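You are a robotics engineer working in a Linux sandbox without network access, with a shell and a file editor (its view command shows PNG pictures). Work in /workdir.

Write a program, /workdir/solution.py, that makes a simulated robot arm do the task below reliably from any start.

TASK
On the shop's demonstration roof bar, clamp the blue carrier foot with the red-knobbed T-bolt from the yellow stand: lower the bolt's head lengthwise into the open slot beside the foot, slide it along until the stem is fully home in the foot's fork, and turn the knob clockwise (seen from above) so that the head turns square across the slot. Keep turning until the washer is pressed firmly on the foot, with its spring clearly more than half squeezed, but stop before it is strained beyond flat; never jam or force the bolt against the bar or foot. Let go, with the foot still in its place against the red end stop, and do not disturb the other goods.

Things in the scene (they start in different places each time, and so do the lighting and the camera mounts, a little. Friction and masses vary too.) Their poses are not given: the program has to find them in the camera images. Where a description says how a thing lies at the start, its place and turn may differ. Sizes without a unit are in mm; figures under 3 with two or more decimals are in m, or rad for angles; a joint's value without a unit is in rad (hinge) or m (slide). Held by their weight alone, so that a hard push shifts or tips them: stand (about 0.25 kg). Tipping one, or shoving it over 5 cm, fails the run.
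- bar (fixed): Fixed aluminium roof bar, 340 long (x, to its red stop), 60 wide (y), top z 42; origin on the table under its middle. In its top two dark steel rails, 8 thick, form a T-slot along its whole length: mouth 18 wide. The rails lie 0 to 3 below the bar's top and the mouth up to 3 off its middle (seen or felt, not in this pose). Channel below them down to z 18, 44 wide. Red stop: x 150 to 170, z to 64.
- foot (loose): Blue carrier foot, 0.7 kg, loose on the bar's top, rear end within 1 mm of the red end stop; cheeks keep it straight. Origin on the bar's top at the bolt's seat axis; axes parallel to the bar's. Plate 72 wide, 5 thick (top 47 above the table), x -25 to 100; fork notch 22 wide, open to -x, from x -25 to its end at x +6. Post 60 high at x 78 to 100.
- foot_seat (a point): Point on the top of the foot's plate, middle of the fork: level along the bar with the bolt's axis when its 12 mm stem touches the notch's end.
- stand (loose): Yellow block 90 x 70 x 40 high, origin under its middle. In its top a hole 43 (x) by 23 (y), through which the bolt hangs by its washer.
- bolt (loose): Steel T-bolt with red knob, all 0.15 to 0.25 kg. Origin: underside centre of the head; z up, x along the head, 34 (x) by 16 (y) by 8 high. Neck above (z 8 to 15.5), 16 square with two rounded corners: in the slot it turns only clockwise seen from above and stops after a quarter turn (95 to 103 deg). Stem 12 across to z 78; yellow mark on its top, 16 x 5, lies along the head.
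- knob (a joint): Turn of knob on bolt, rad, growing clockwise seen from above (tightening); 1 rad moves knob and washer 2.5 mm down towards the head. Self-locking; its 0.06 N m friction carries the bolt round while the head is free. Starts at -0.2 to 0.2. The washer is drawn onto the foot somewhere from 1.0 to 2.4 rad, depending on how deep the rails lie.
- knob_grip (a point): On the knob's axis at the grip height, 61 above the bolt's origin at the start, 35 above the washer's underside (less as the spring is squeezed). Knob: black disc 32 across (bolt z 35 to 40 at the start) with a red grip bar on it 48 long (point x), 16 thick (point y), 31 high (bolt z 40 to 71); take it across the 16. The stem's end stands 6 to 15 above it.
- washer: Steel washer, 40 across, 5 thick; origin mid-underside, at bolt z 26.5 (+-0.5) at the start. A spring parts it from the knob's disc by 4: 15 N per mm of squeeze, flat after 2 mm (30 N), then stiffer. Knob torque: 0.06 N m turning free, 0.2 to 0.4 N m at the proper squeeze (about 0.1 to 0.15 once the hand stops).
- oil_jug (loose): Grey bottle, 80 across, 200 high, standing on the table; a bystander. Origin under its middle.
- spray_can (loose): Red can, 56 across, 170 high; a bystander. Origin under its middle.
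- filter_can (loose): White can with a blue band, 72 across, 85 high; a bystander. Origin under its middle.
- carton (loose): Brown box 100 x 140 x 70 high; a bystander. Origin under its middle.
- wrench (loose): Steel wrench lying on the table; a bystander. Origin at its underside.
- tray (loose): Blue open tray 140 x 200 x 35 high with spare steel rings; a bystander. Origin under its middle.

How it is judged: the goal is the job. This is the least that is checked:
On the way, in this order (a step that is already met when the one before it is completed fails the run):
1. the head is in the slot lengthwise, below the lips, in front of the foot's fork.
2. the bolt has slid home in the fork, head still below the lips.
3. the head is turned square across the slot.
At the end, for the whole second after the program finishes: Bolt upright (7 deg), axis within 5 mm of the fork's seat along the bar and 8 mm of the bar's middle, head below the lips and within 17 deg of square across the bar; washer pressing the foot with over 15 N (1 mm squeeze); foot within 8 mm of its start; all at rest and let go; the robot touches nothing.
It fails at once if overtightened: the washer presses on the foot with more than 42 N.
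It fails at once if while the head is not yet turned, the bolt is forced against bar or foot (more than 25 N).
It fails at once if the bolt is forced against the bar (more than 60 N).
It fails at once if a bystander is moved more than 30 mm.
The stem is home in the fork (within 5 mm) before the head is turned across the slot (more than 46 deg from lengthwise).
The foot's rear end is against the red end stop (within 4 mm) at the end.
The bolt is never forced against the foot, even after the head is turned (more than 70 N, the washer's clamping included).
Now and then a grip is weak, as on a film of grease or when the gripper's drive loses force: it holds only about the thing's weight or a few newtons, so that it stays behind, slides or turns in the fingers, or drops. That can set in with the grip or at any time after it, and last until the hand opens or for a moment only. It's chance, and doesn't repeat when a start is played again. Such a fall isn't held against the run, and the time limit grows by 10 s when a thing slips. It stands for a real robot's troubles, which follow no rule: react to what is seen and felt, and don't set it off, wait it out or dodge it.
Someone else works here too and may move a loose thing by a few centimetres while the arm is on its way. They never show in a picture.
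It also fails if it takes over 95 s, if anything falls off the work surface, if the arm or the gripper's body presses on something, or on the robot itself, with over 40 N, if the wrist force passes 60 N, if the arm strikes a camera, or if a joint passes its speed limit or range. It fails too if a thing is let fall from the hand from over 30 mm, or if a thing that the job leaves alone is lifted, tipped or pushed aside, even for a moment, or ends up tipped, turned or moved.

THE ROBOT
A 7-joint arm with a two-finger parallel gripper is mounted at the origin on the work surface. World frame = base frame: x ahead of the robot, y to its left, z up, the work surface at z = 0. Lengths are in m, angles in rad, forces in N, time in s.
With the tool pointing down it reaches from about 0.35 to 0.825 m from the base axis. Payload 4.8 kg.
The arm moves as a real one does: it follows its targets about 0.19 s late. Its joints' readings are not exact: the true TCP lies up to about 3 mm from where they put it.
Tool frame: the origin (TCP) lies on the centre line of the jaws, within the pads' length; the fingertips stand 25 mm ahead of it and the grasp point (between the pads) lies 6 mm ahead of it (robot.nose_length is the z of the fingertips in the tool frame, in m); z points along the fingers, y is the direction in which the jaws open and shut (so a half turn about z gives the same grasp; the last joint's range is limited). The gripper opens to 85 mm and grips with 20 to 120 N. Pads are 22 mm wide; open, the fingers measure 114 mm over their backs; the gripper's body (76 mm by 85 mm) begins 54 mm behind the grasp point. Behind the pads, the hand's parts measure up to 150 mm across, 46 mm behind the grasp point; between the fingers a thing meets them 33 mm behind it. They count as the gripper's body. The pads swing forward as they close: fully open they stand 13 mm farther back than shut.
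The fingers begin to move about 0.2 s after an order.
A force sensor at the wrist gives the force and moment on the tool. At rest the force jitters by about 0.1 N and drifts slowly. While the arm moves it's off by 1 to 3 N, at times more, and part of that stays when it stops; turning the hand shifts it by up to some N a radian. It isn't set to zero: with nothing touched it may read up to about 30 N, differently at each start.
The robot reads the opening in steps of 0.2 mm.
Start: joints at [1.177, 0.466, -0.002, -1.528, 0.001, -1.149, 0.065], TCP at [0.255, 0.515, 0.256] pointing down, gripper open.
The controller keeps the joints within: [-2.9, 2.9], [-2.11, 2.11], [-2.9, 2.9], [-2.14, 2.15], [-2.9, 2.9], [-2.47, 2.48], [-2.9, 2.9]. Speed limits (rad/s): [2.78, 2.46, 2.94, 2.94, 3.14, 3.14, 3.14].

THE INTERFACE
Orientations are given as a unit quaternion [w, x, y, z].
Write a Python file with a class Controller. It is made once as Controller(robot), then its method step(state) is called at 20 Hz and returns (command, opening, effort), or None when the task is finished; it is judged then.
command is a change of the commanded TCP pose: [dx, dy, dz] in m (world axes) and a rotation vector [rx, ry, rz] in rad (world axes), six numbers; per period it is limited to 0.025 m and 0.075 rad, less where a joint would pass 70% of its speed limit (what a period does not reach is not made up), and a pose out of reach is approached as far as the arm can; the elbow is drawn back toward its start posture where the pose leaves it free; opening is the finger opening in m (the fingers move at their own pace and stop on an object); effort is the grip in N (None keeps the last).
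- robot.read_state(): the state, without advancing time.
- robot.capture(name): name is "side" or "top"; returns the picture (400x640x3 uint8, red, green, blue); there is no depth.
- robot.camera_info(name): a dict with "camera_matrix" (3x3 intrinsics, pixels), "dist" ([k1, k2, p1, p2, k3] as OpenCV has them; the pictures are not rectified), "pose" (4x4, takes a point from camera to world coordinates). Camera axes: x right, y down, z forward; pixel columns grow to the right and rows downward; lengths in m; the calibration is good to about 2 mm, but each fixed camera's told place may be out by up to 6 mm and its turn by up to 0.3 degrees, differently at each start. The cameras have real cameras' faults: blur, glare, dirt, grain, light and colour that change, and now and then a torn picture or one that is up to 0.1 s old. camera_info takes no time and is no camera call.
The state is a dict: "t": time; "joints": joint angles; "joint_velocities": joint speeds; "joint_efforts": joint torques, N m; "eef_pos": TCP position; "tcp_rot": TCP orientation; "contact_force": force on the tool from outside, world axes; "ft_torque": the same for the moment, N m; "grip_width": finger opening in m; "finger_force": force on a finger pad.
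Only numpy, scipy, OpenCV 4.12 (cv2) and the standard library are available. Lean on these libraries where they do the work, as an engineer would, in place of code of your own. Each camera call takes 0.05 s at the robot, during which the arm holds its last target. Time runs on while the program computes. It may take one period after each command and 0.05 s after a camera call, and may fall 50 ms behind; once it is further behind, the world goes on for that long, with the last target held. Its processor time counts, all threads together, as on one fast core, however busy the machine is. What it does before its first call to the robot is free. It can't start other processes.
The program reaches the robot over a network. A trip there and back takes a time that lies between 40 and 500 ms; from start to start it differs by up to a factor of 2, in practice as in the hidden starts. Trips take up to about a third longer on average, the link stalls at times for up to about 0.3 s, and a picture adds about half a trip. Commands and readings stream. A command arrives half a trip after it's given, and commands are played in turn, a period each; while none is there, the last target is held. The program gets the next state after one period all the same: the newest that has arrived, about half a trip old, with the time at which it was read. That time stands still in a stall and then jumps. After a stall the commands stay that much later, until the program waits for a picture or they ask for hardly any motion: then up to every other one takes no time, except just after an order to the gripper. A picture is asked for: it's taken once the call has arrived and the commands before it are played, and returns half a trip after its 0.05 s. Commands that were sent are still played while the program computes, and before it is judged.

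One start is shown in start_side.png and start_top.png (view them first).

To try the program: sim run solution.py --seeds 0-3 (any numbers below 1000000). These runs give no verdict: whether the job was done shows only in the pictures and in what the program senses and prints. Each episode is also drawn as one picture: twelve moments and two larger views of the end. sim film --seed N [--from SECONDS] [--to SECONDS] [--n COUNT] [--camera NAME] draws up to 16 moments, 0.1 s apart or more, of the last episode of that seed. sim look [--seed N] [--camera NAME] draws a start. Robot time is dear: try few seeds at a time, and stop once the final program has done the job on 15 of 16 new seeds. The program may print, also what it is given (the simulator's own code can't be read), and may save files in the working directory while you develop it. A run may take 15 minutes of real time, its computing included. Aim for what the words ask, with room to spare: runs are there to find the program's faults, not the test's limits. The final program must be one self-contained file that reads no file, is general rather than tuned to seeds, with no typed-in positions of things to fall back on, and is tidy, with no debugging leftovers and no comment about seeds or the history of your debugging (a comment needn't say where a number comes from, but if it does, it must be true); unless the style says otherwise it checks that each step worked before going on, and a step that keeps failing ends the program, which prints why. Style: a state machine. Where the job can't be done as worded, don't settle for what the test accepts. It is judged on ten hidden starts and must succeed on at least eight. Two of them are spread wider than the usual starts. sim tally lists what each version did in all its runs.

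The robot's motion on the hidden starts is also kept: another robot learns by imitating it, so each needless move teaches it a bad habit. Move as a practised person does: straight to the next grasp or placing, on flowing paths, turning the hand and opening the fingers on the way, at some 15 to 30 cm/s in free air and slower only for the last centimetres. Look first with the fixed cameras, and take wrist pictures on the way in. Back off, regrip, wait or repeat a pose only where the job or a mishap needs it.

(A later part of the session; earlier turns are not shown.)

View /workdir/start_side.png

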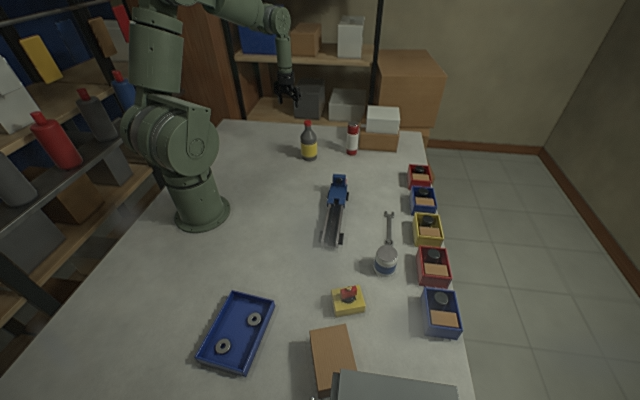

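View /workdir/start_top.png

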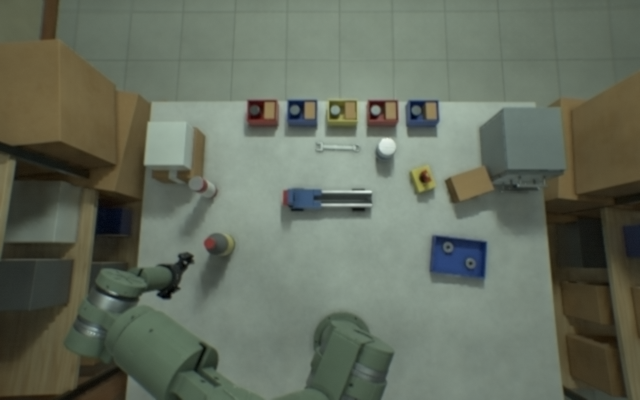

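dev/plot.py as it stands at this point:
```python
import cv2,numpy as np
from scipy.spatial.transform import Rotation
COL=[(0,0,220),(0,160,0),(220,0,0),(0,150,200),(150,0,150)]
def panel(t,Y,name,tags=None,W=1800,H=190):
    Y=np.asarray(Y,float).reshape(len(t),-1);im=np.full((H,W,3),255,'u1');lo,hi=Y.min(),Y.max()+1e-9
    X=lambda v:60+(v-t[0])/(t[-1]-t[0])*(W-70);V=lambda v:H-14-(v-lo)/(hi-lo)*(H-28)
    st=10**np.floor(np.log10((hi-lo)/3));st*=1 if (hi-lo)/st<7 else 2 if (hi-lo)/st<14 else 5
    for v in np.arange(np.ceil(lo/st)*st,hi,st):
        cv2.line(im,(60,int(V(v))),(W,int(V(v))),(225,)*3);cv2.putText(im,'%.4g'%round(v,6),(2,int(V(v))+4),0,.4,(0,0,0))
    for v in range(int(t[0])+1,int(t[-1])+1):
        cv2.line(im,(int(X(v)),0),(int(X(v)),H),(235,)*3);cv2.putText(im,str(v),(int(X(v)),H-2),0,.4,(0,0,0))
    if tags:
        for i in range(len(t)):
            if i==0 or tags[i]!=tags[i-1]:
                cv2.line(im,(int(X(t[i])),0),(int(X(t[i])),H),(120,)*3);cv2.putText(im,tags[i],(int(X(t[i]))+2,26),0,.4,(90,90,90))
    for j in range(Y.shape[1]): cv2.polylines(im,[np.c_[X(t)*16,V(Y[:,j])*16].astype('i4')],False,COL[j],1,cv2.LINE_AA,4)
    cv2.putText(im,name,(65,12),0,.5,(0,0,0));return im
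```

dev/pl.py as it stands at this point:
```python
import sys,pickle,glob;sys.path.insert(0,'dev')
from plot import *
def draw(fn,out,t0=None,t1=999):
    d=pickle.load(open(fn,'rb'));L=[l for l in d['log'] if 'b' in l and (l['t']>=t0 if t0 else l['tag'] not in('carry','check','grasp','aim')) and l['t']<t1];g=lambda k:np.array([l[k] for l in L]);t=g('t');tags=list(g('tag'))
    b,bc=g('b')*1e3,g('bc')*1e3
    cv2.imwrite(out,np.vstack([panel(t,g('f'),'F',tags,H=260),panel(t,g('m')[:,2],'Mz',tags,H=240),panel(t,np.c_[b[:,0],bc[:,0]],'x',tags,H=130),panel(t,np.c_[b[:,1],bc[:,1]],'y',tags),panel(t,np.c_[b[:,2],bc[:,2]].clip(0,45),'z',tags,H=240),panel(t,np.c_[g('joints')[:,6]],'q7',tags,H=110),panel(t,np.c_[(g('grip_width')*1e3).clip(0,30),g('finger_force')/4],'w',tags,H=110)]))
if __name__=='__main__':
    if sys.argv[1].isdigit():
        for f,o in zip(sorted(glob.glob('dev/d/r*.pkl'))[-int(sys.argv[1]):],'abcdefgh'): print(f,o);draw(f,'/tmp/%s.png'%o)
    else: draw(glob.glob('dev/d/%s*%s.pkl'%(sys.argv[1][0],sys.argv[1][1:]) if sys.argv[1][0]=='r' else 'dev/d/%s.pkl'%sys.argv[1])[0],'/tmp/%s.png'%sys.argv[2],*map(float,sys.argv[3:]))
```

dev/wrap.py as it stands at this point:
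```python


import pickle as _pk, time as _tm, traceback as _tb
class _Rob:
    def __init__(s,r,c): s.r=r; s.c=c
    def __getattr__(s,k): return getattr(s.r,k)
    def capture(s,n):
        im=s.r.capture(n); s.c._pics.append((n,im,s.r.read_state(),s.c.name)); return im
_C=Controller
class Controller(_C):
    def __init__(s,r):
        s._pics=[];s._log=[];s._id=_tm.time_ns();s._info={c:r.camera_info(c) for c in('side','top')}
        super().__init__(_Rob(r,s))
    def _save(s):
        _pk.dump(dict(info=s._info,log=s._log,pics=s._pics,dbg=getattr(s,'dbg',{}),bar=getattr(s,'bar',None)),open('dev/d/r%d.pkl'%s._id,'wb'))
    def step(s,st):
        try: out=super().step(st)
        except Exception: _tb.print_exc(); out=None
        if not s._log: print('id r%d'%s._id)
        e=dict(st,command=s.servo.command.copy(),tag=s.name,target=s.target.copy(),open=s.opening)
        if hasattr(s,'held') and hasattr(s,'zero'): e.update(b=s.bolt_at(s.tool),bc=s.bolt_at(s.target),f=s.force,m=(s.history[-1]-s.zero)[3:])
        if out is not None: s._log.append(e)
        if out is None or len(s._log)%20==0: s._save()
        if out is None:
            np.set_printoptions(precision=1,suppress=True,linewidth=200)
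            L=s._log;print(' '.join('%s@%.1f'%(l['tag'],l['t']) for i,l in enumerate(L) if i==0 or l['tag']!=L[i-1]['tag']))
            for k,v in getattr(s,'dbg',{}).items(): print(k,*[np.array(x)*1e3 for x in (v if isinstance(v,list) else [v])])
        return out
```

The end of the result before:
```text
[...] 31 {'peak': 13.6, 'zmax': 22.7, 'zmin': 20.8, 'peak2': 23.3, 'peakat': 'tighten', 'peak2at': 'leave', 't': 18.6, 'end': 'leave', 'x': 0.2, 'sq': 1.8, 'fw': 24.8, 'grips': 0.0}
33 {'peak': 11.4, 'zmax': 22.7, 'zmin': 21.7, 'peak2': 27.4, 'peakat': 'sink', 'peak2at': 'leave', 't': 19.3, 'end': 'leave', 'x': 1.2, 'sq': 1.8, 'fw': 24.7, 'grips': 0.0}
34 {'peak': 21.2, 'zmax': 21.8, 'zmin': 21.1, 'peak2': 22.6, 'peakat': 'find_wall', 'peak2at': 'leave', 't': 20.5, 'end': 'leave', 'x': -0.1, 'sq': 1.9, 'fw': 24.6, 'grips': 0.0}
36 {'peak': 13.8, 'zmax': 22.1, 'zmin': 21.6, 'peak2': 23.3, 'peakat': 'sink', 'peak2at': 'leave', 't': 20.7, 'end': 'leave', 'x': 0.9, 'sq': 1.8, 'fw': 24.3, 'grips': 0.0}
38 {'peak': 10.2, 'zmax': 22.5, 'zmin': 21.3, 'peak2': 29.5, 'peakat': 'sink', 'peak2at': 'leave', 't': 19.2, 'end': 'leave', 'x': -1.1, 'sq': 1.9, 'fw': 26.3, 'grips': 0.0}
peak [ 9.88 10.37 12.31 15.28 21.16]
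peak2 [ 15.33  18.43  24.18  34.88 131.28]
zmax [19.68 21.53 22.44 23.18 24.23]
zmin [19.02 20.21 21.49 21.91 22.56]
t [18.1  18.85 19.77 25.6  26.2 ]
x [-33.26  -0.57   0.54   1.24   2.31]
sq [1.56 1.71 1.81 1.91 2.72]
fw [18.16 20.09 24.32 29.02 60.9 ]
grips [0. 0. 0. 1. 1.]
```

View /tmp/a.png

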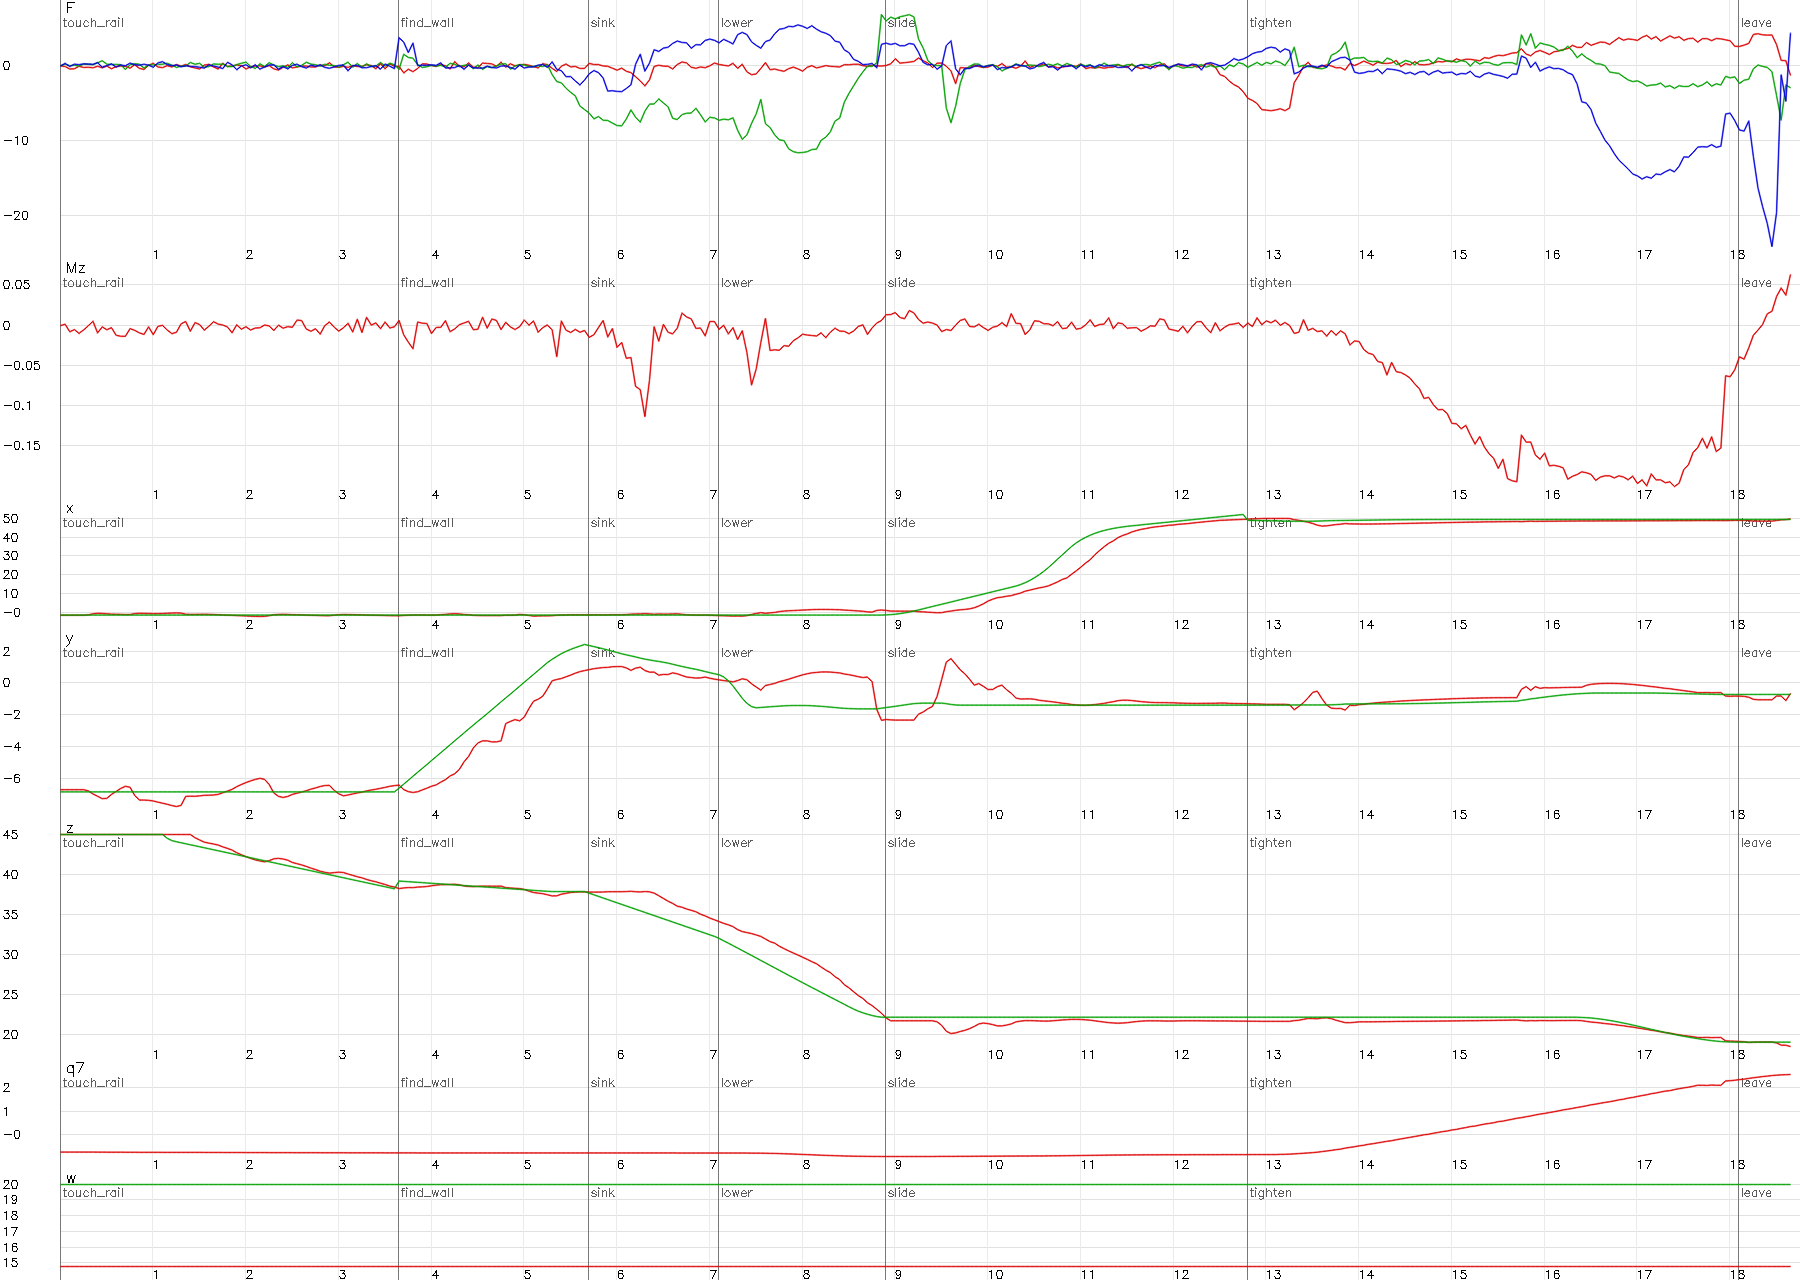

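```bash
cd /workdir; cat > dev/pl2.py <<'E'
import sys,pickle,glob;sys.path.insert(0,'dev')
from plot import *
out=[]
for fn in sorted(glob.glob('dev/d/r*.pkl'))[-int(sys.argv[1]):]:
    d=pickle.load(open(fn,'rb'))
    if not d.get('rows') or len(d['rows'])<30:continue
    r=np.array(d['rows'],float);a,y=r[:,:2].T;on=d['dbg'].get('onset',[9])[0]
    X=np.c_[r[:,2:],(a-on).clip(0)];ex=np.array([0,0,0,.06,0,0,.39]);fi=np.array([5,.5,.5,.015,.002,.002,.09])**-2
    w=ex+np.linalg.solve(X.T@X/.012**2+np.diag(fi),X.T@(y-X@ex)/.012**2);base=X[:,:-1]@w[:-1]
    L=d['log'];M=np.array([l['ft_torque'][2] for l in L]);free=M[-4:].mean()
    out.append(panel(a,np.c_[y-base,X[:,-1]*w[-1]],fn[-13:]+' '+str(np.round(d['dbg'].get('onset',0),2))+str(w.round(3)),W=900,H=230))
out+=[out[0]*0]*(len(out)%2)
cv2.imwrite('/tmp/z.png',np.vstack([np.hstack(out[i:i+2]) for i in range(0,len(out),2)]))
E
sed -i "s/bar=getattr(s,'bar',None))/bar=getattr(s,'bar',None),rows=getattr(getattr(s,'clamp',0),'rows',0))/" dev/wrap.py
cat dev/vis.py dev/ctl.py dev/wrap.py > dev/run.py; sim run dev/run.py --seeds 4,0,5,8 | grep -v drawn; python3 dev/pl.py 4; python3 dev/pl2.py 4
```

View /tmp/z.png

View /tmp/a.png

View /tmp/d.png

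```text
seed 4: ran (31.15 s, 0.65 s of it while the program computed)
  peaks (forces smoothed over 0.04 s; joint_speed as a share of its limit): {'wrist_N': 13.91, 'joint_speed': 0.28}
  printed:
    id r1799222891619249313
    survey@0.0 approach@0.5 aim@4.0 grasp@4.8 carry@7.3 check@9.7 touch_rail@10.3 find_wall@13.1 sink@15.0 lower@17.3 slide@19.6 tighten@23.3 leave@27.8
    bar [ 623.2   96.5 1325.8] [ 621.4  100.1 1320. ]
    stand [ 554.9 -161.1 -262.4    2.7   -1.5  -93.9] [ 555.3 -160.2 -269.7    2.    -0.3  -53.6]
    shift [-4.1 -5.7  0. ] [ -4.2 -10.   -3.2]
    bias [-0.5  0.1 -0.8]
    rail [-0.5 -7.  41.2]
    wall [-0.4 -0.1 40.6]
    low [-0.7 -0.5 23.1]
    home [49.5 -1.7 21.7]
    onset [2487.  2510.7 3099.  1805.4]
seed 0: ran (31.99 s, 0.62 s of it while the program computed)
  peaks (forces smoothed over 0.04 s; joint_speed as a share of its limit): {'wrist_N': 12.85, 'joint_speed': 0.3}
  printed:
    id r1799222891819720438
    survey@0.0 approach@0.7 aim@4.4 grasp@5.2 carry@7.5 check@10.3 touch_rail@10.7 find_wall@13.1 sink@15.7 lower@17.1 slide@19.4 tighten@23.4 leave@28.4
    bar [ 585.7   19.7 1285.7] [ 590.8   25.6 1274.2]
    stand [ 526.8 -251.8 -537.     2.2   -0.3  162.2] [ 526.5 -252.1 -535.5    2.5    0.6  176. ]
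    shift [-1.9 -2.9  0. ] [-2.  -7.4 -3.9]
    bias [-0.5  0.1 -0.6]
    rail [-0.5 -7.  42.2]
    wall [-0.4  3.7 41. ]
    low [-1.1  3.5 23.3]
    home [50.6  2.5 21.5]
    onset [2558.3 2840.1 3251.3 1639.8]
seed 5: ran (33.24 s, 0.96 s of it while the program computed)
  peaks (forces smoothed over 0.04 s; joint_speed as a share of its limit): {'wrist_N': 25.83, 'joint_speed': 0.23}
  printed:
    id r1799222891868206309
    survey@0.0 approach@1.1 aim@4.6 grasp@5.5 carry@7.9 check@9.8 touch_rail@10.6 find_wall@14.0 sink@16.4 lower@17.8 slide@19.9 tighten@23.6 leave@29.8
    bar [ 688.9   22.4 1692.6] [ 688.4   24.3 1687.7]
    stand [ 577.7 -159.3  829.4   -1.7    0.3    8.6] [ 577.7 -159.2  827.6   -2.3    0.2    3.5]
    shift [-3.1 -0.6  0. ] [-3.2 -3.6 -6.9]
    bias [-0.4  0.3 -0.7]
    rail [-0.6 -7.1 40. ]
    wall [-0.6  2.2 39. ]
    low [-0.5  1.8 22.6]
    home [49.5  0.5 21.3]
    onset [3287.7 2890.5 3899.7 2059.3]
seed 8: ran (32.73 s, 0.67 s of it while the program computed)
  peaks (forces smoothed over 0.04 s; joint_speed as a share of its limit): {'wrist_N': 16.38, 'joint_speed': 0.34}
  printed:
    id r1799222891461712090
    survey@0.0 approach@0.8 aim@4.2 grasp@5.0 carry@7.5 check@10.3 touch_rail@10.8 find_wall@14.1 sink@16.0 lower@17.7 slide@19.7 tighten@24.8 leave@29.2
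    bar [ 570.9  121.5 1744. ] [ 572.6  133.  1746.5]
    stand [ 534.2 -148.5 -169.     0.7   -1.2 -171. ] [ 534.3 -148.9 -163.6    1.3   -0.9 -100. ]
    shift [-2.4 -9.3  0. ] [ -1. -15.  -3.]
    bias [-0.4  0.3 -1.2]
    rail [-0.6 -7.2 40.1]
    wall [-0.8 -0.4 39.1]
    low [-0.6 -2.  23.8]
    home [55.7 -1.5 21.5]
    onset [2309.9 2287.4 2937.7 1225.4]
4 run
dev/d/r1799222891461712090.pkl a
dev/d/r1799222891619249313.pkl b
dev/d/r1799222891819720438.pkl c
dev/d/r1799222891868206309.pkl d
```

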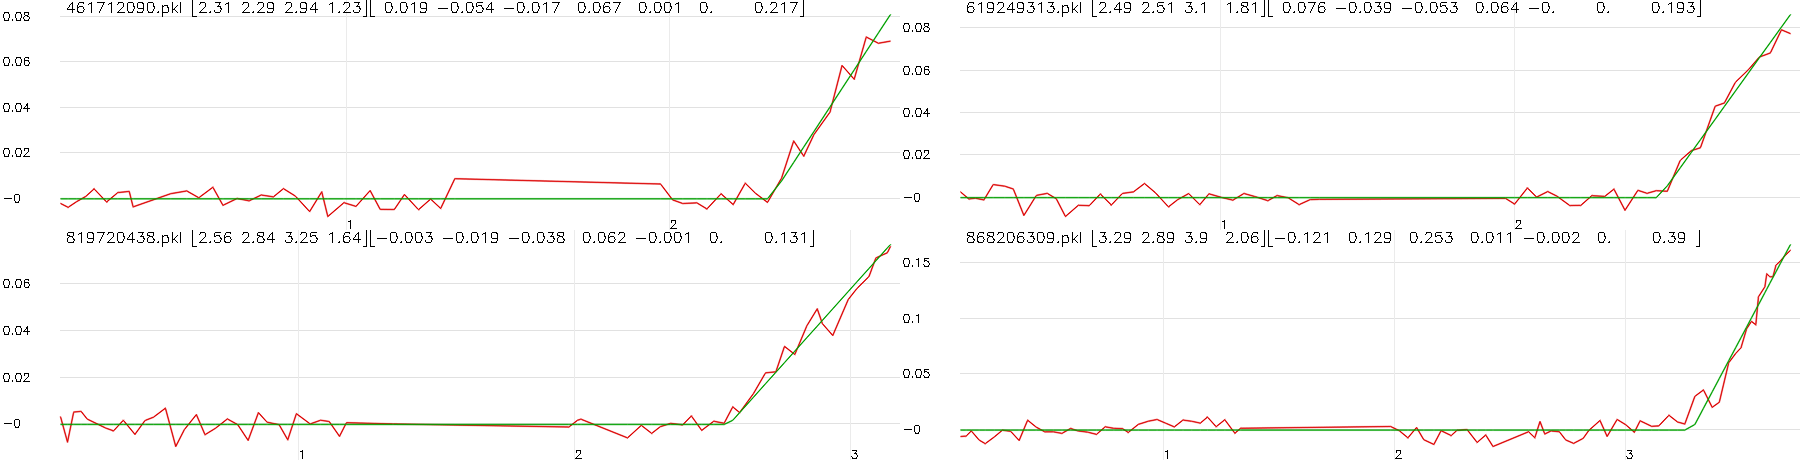

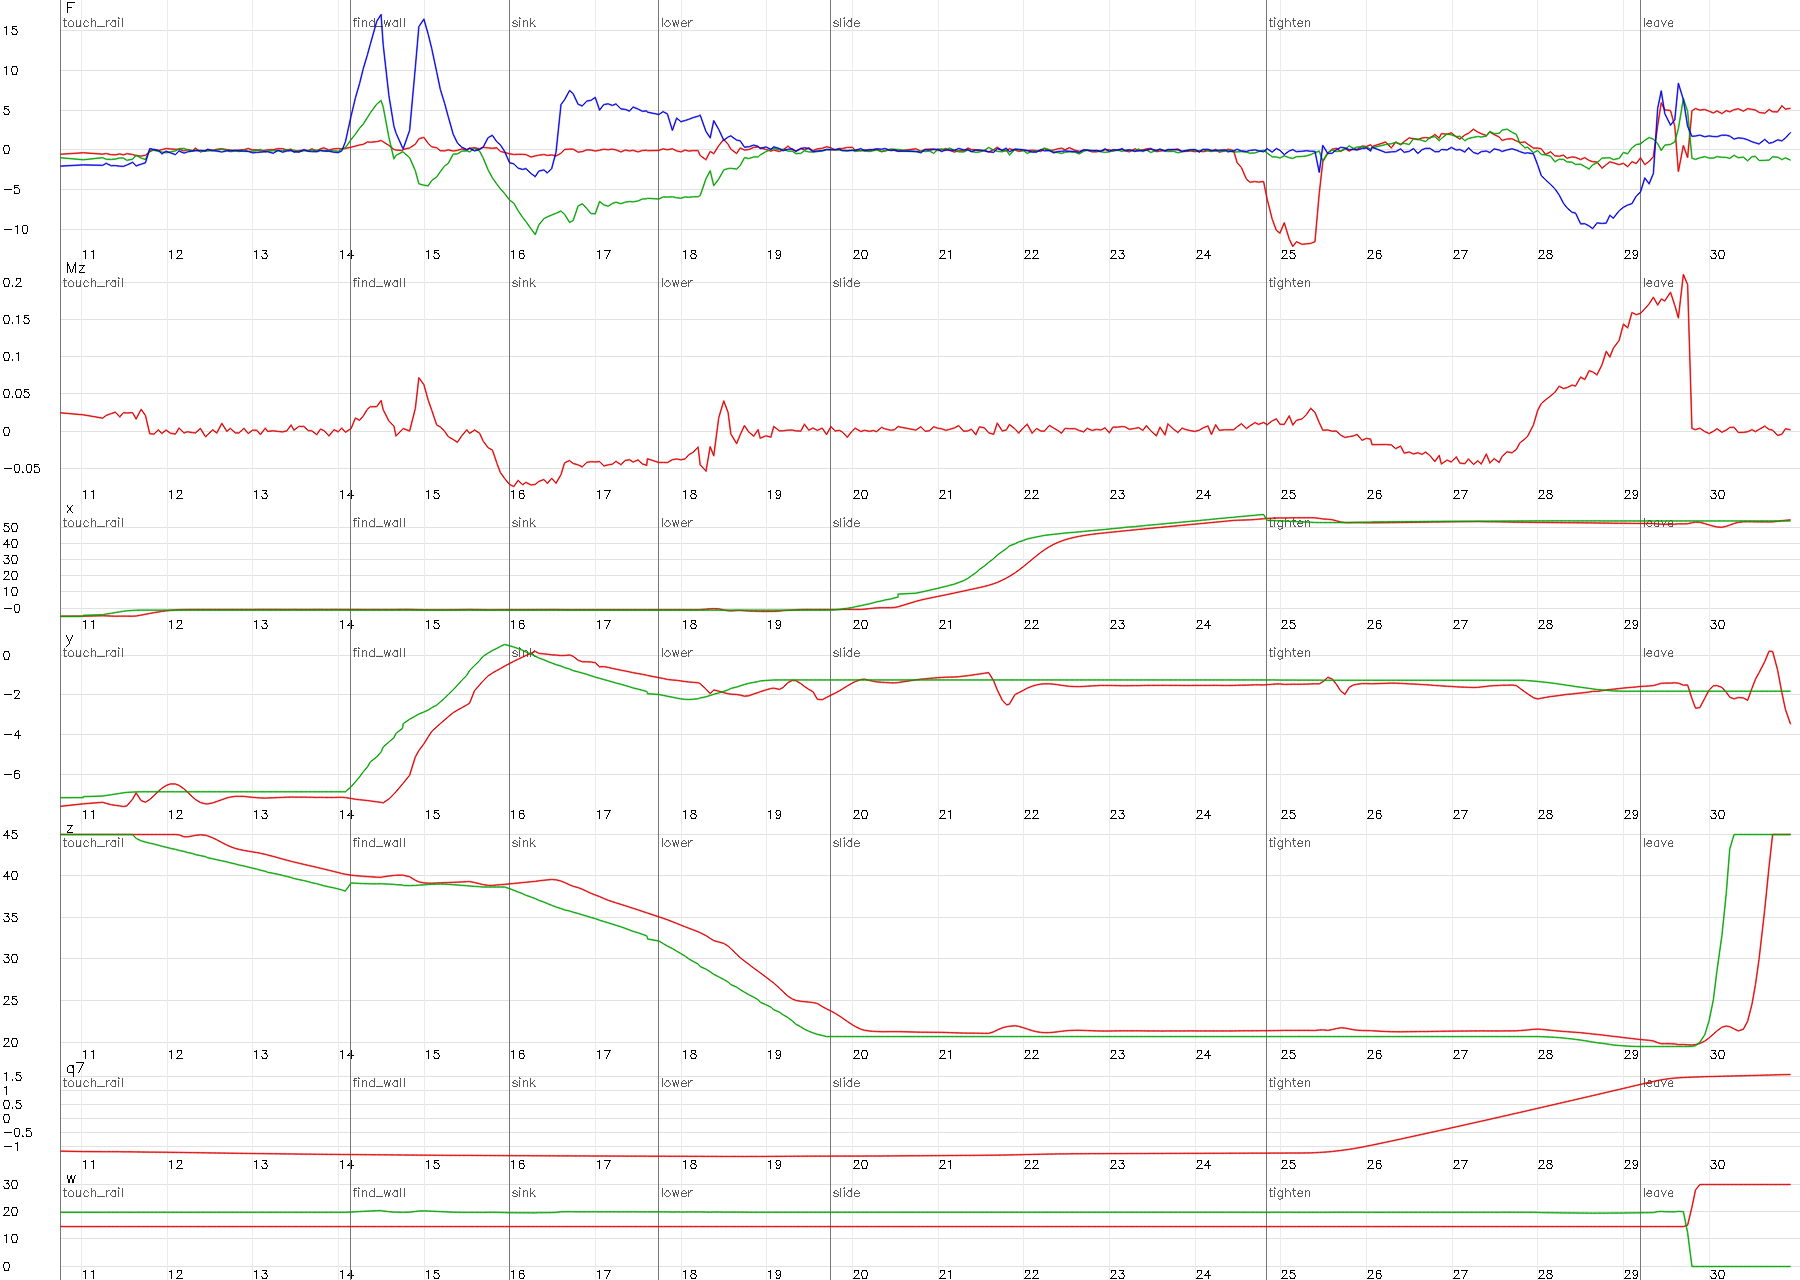

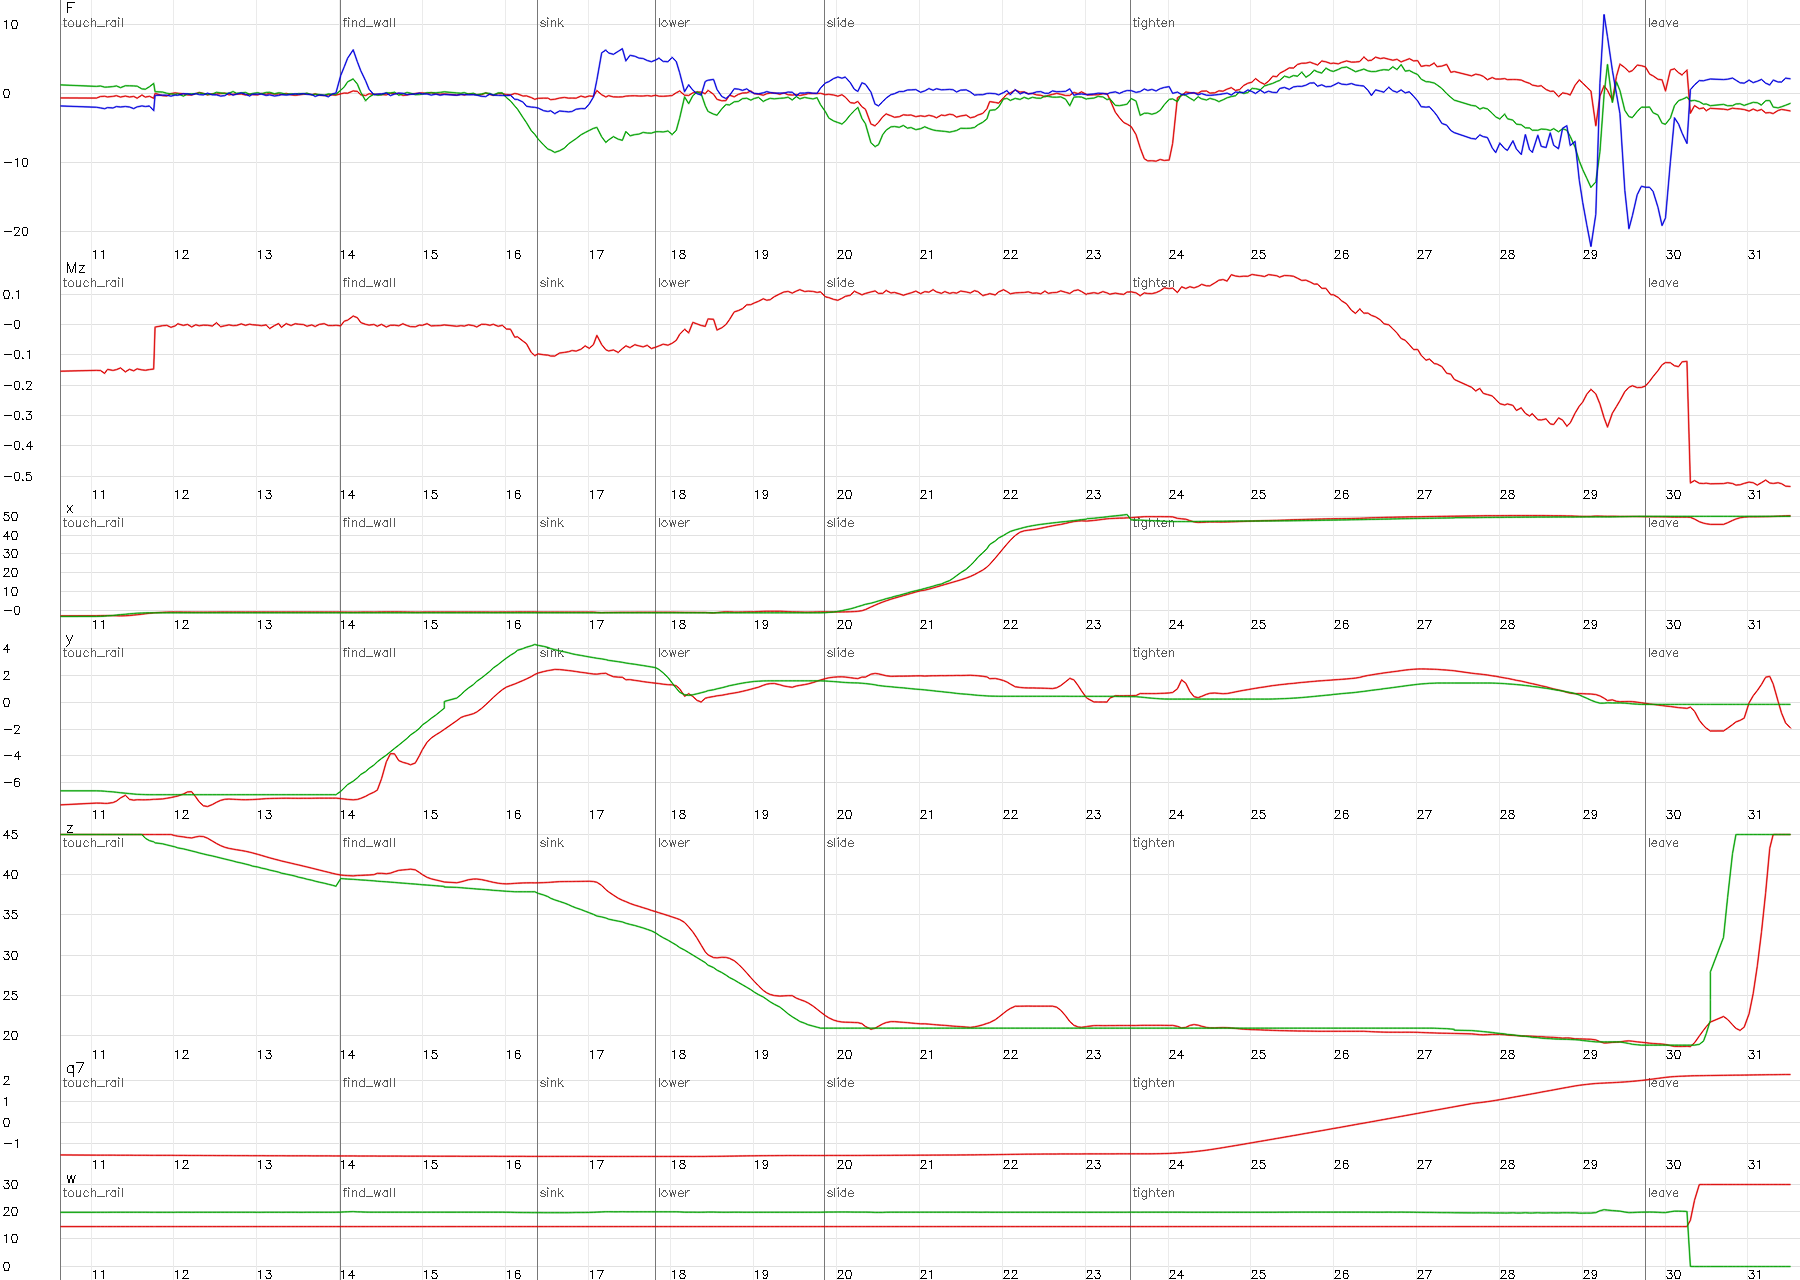

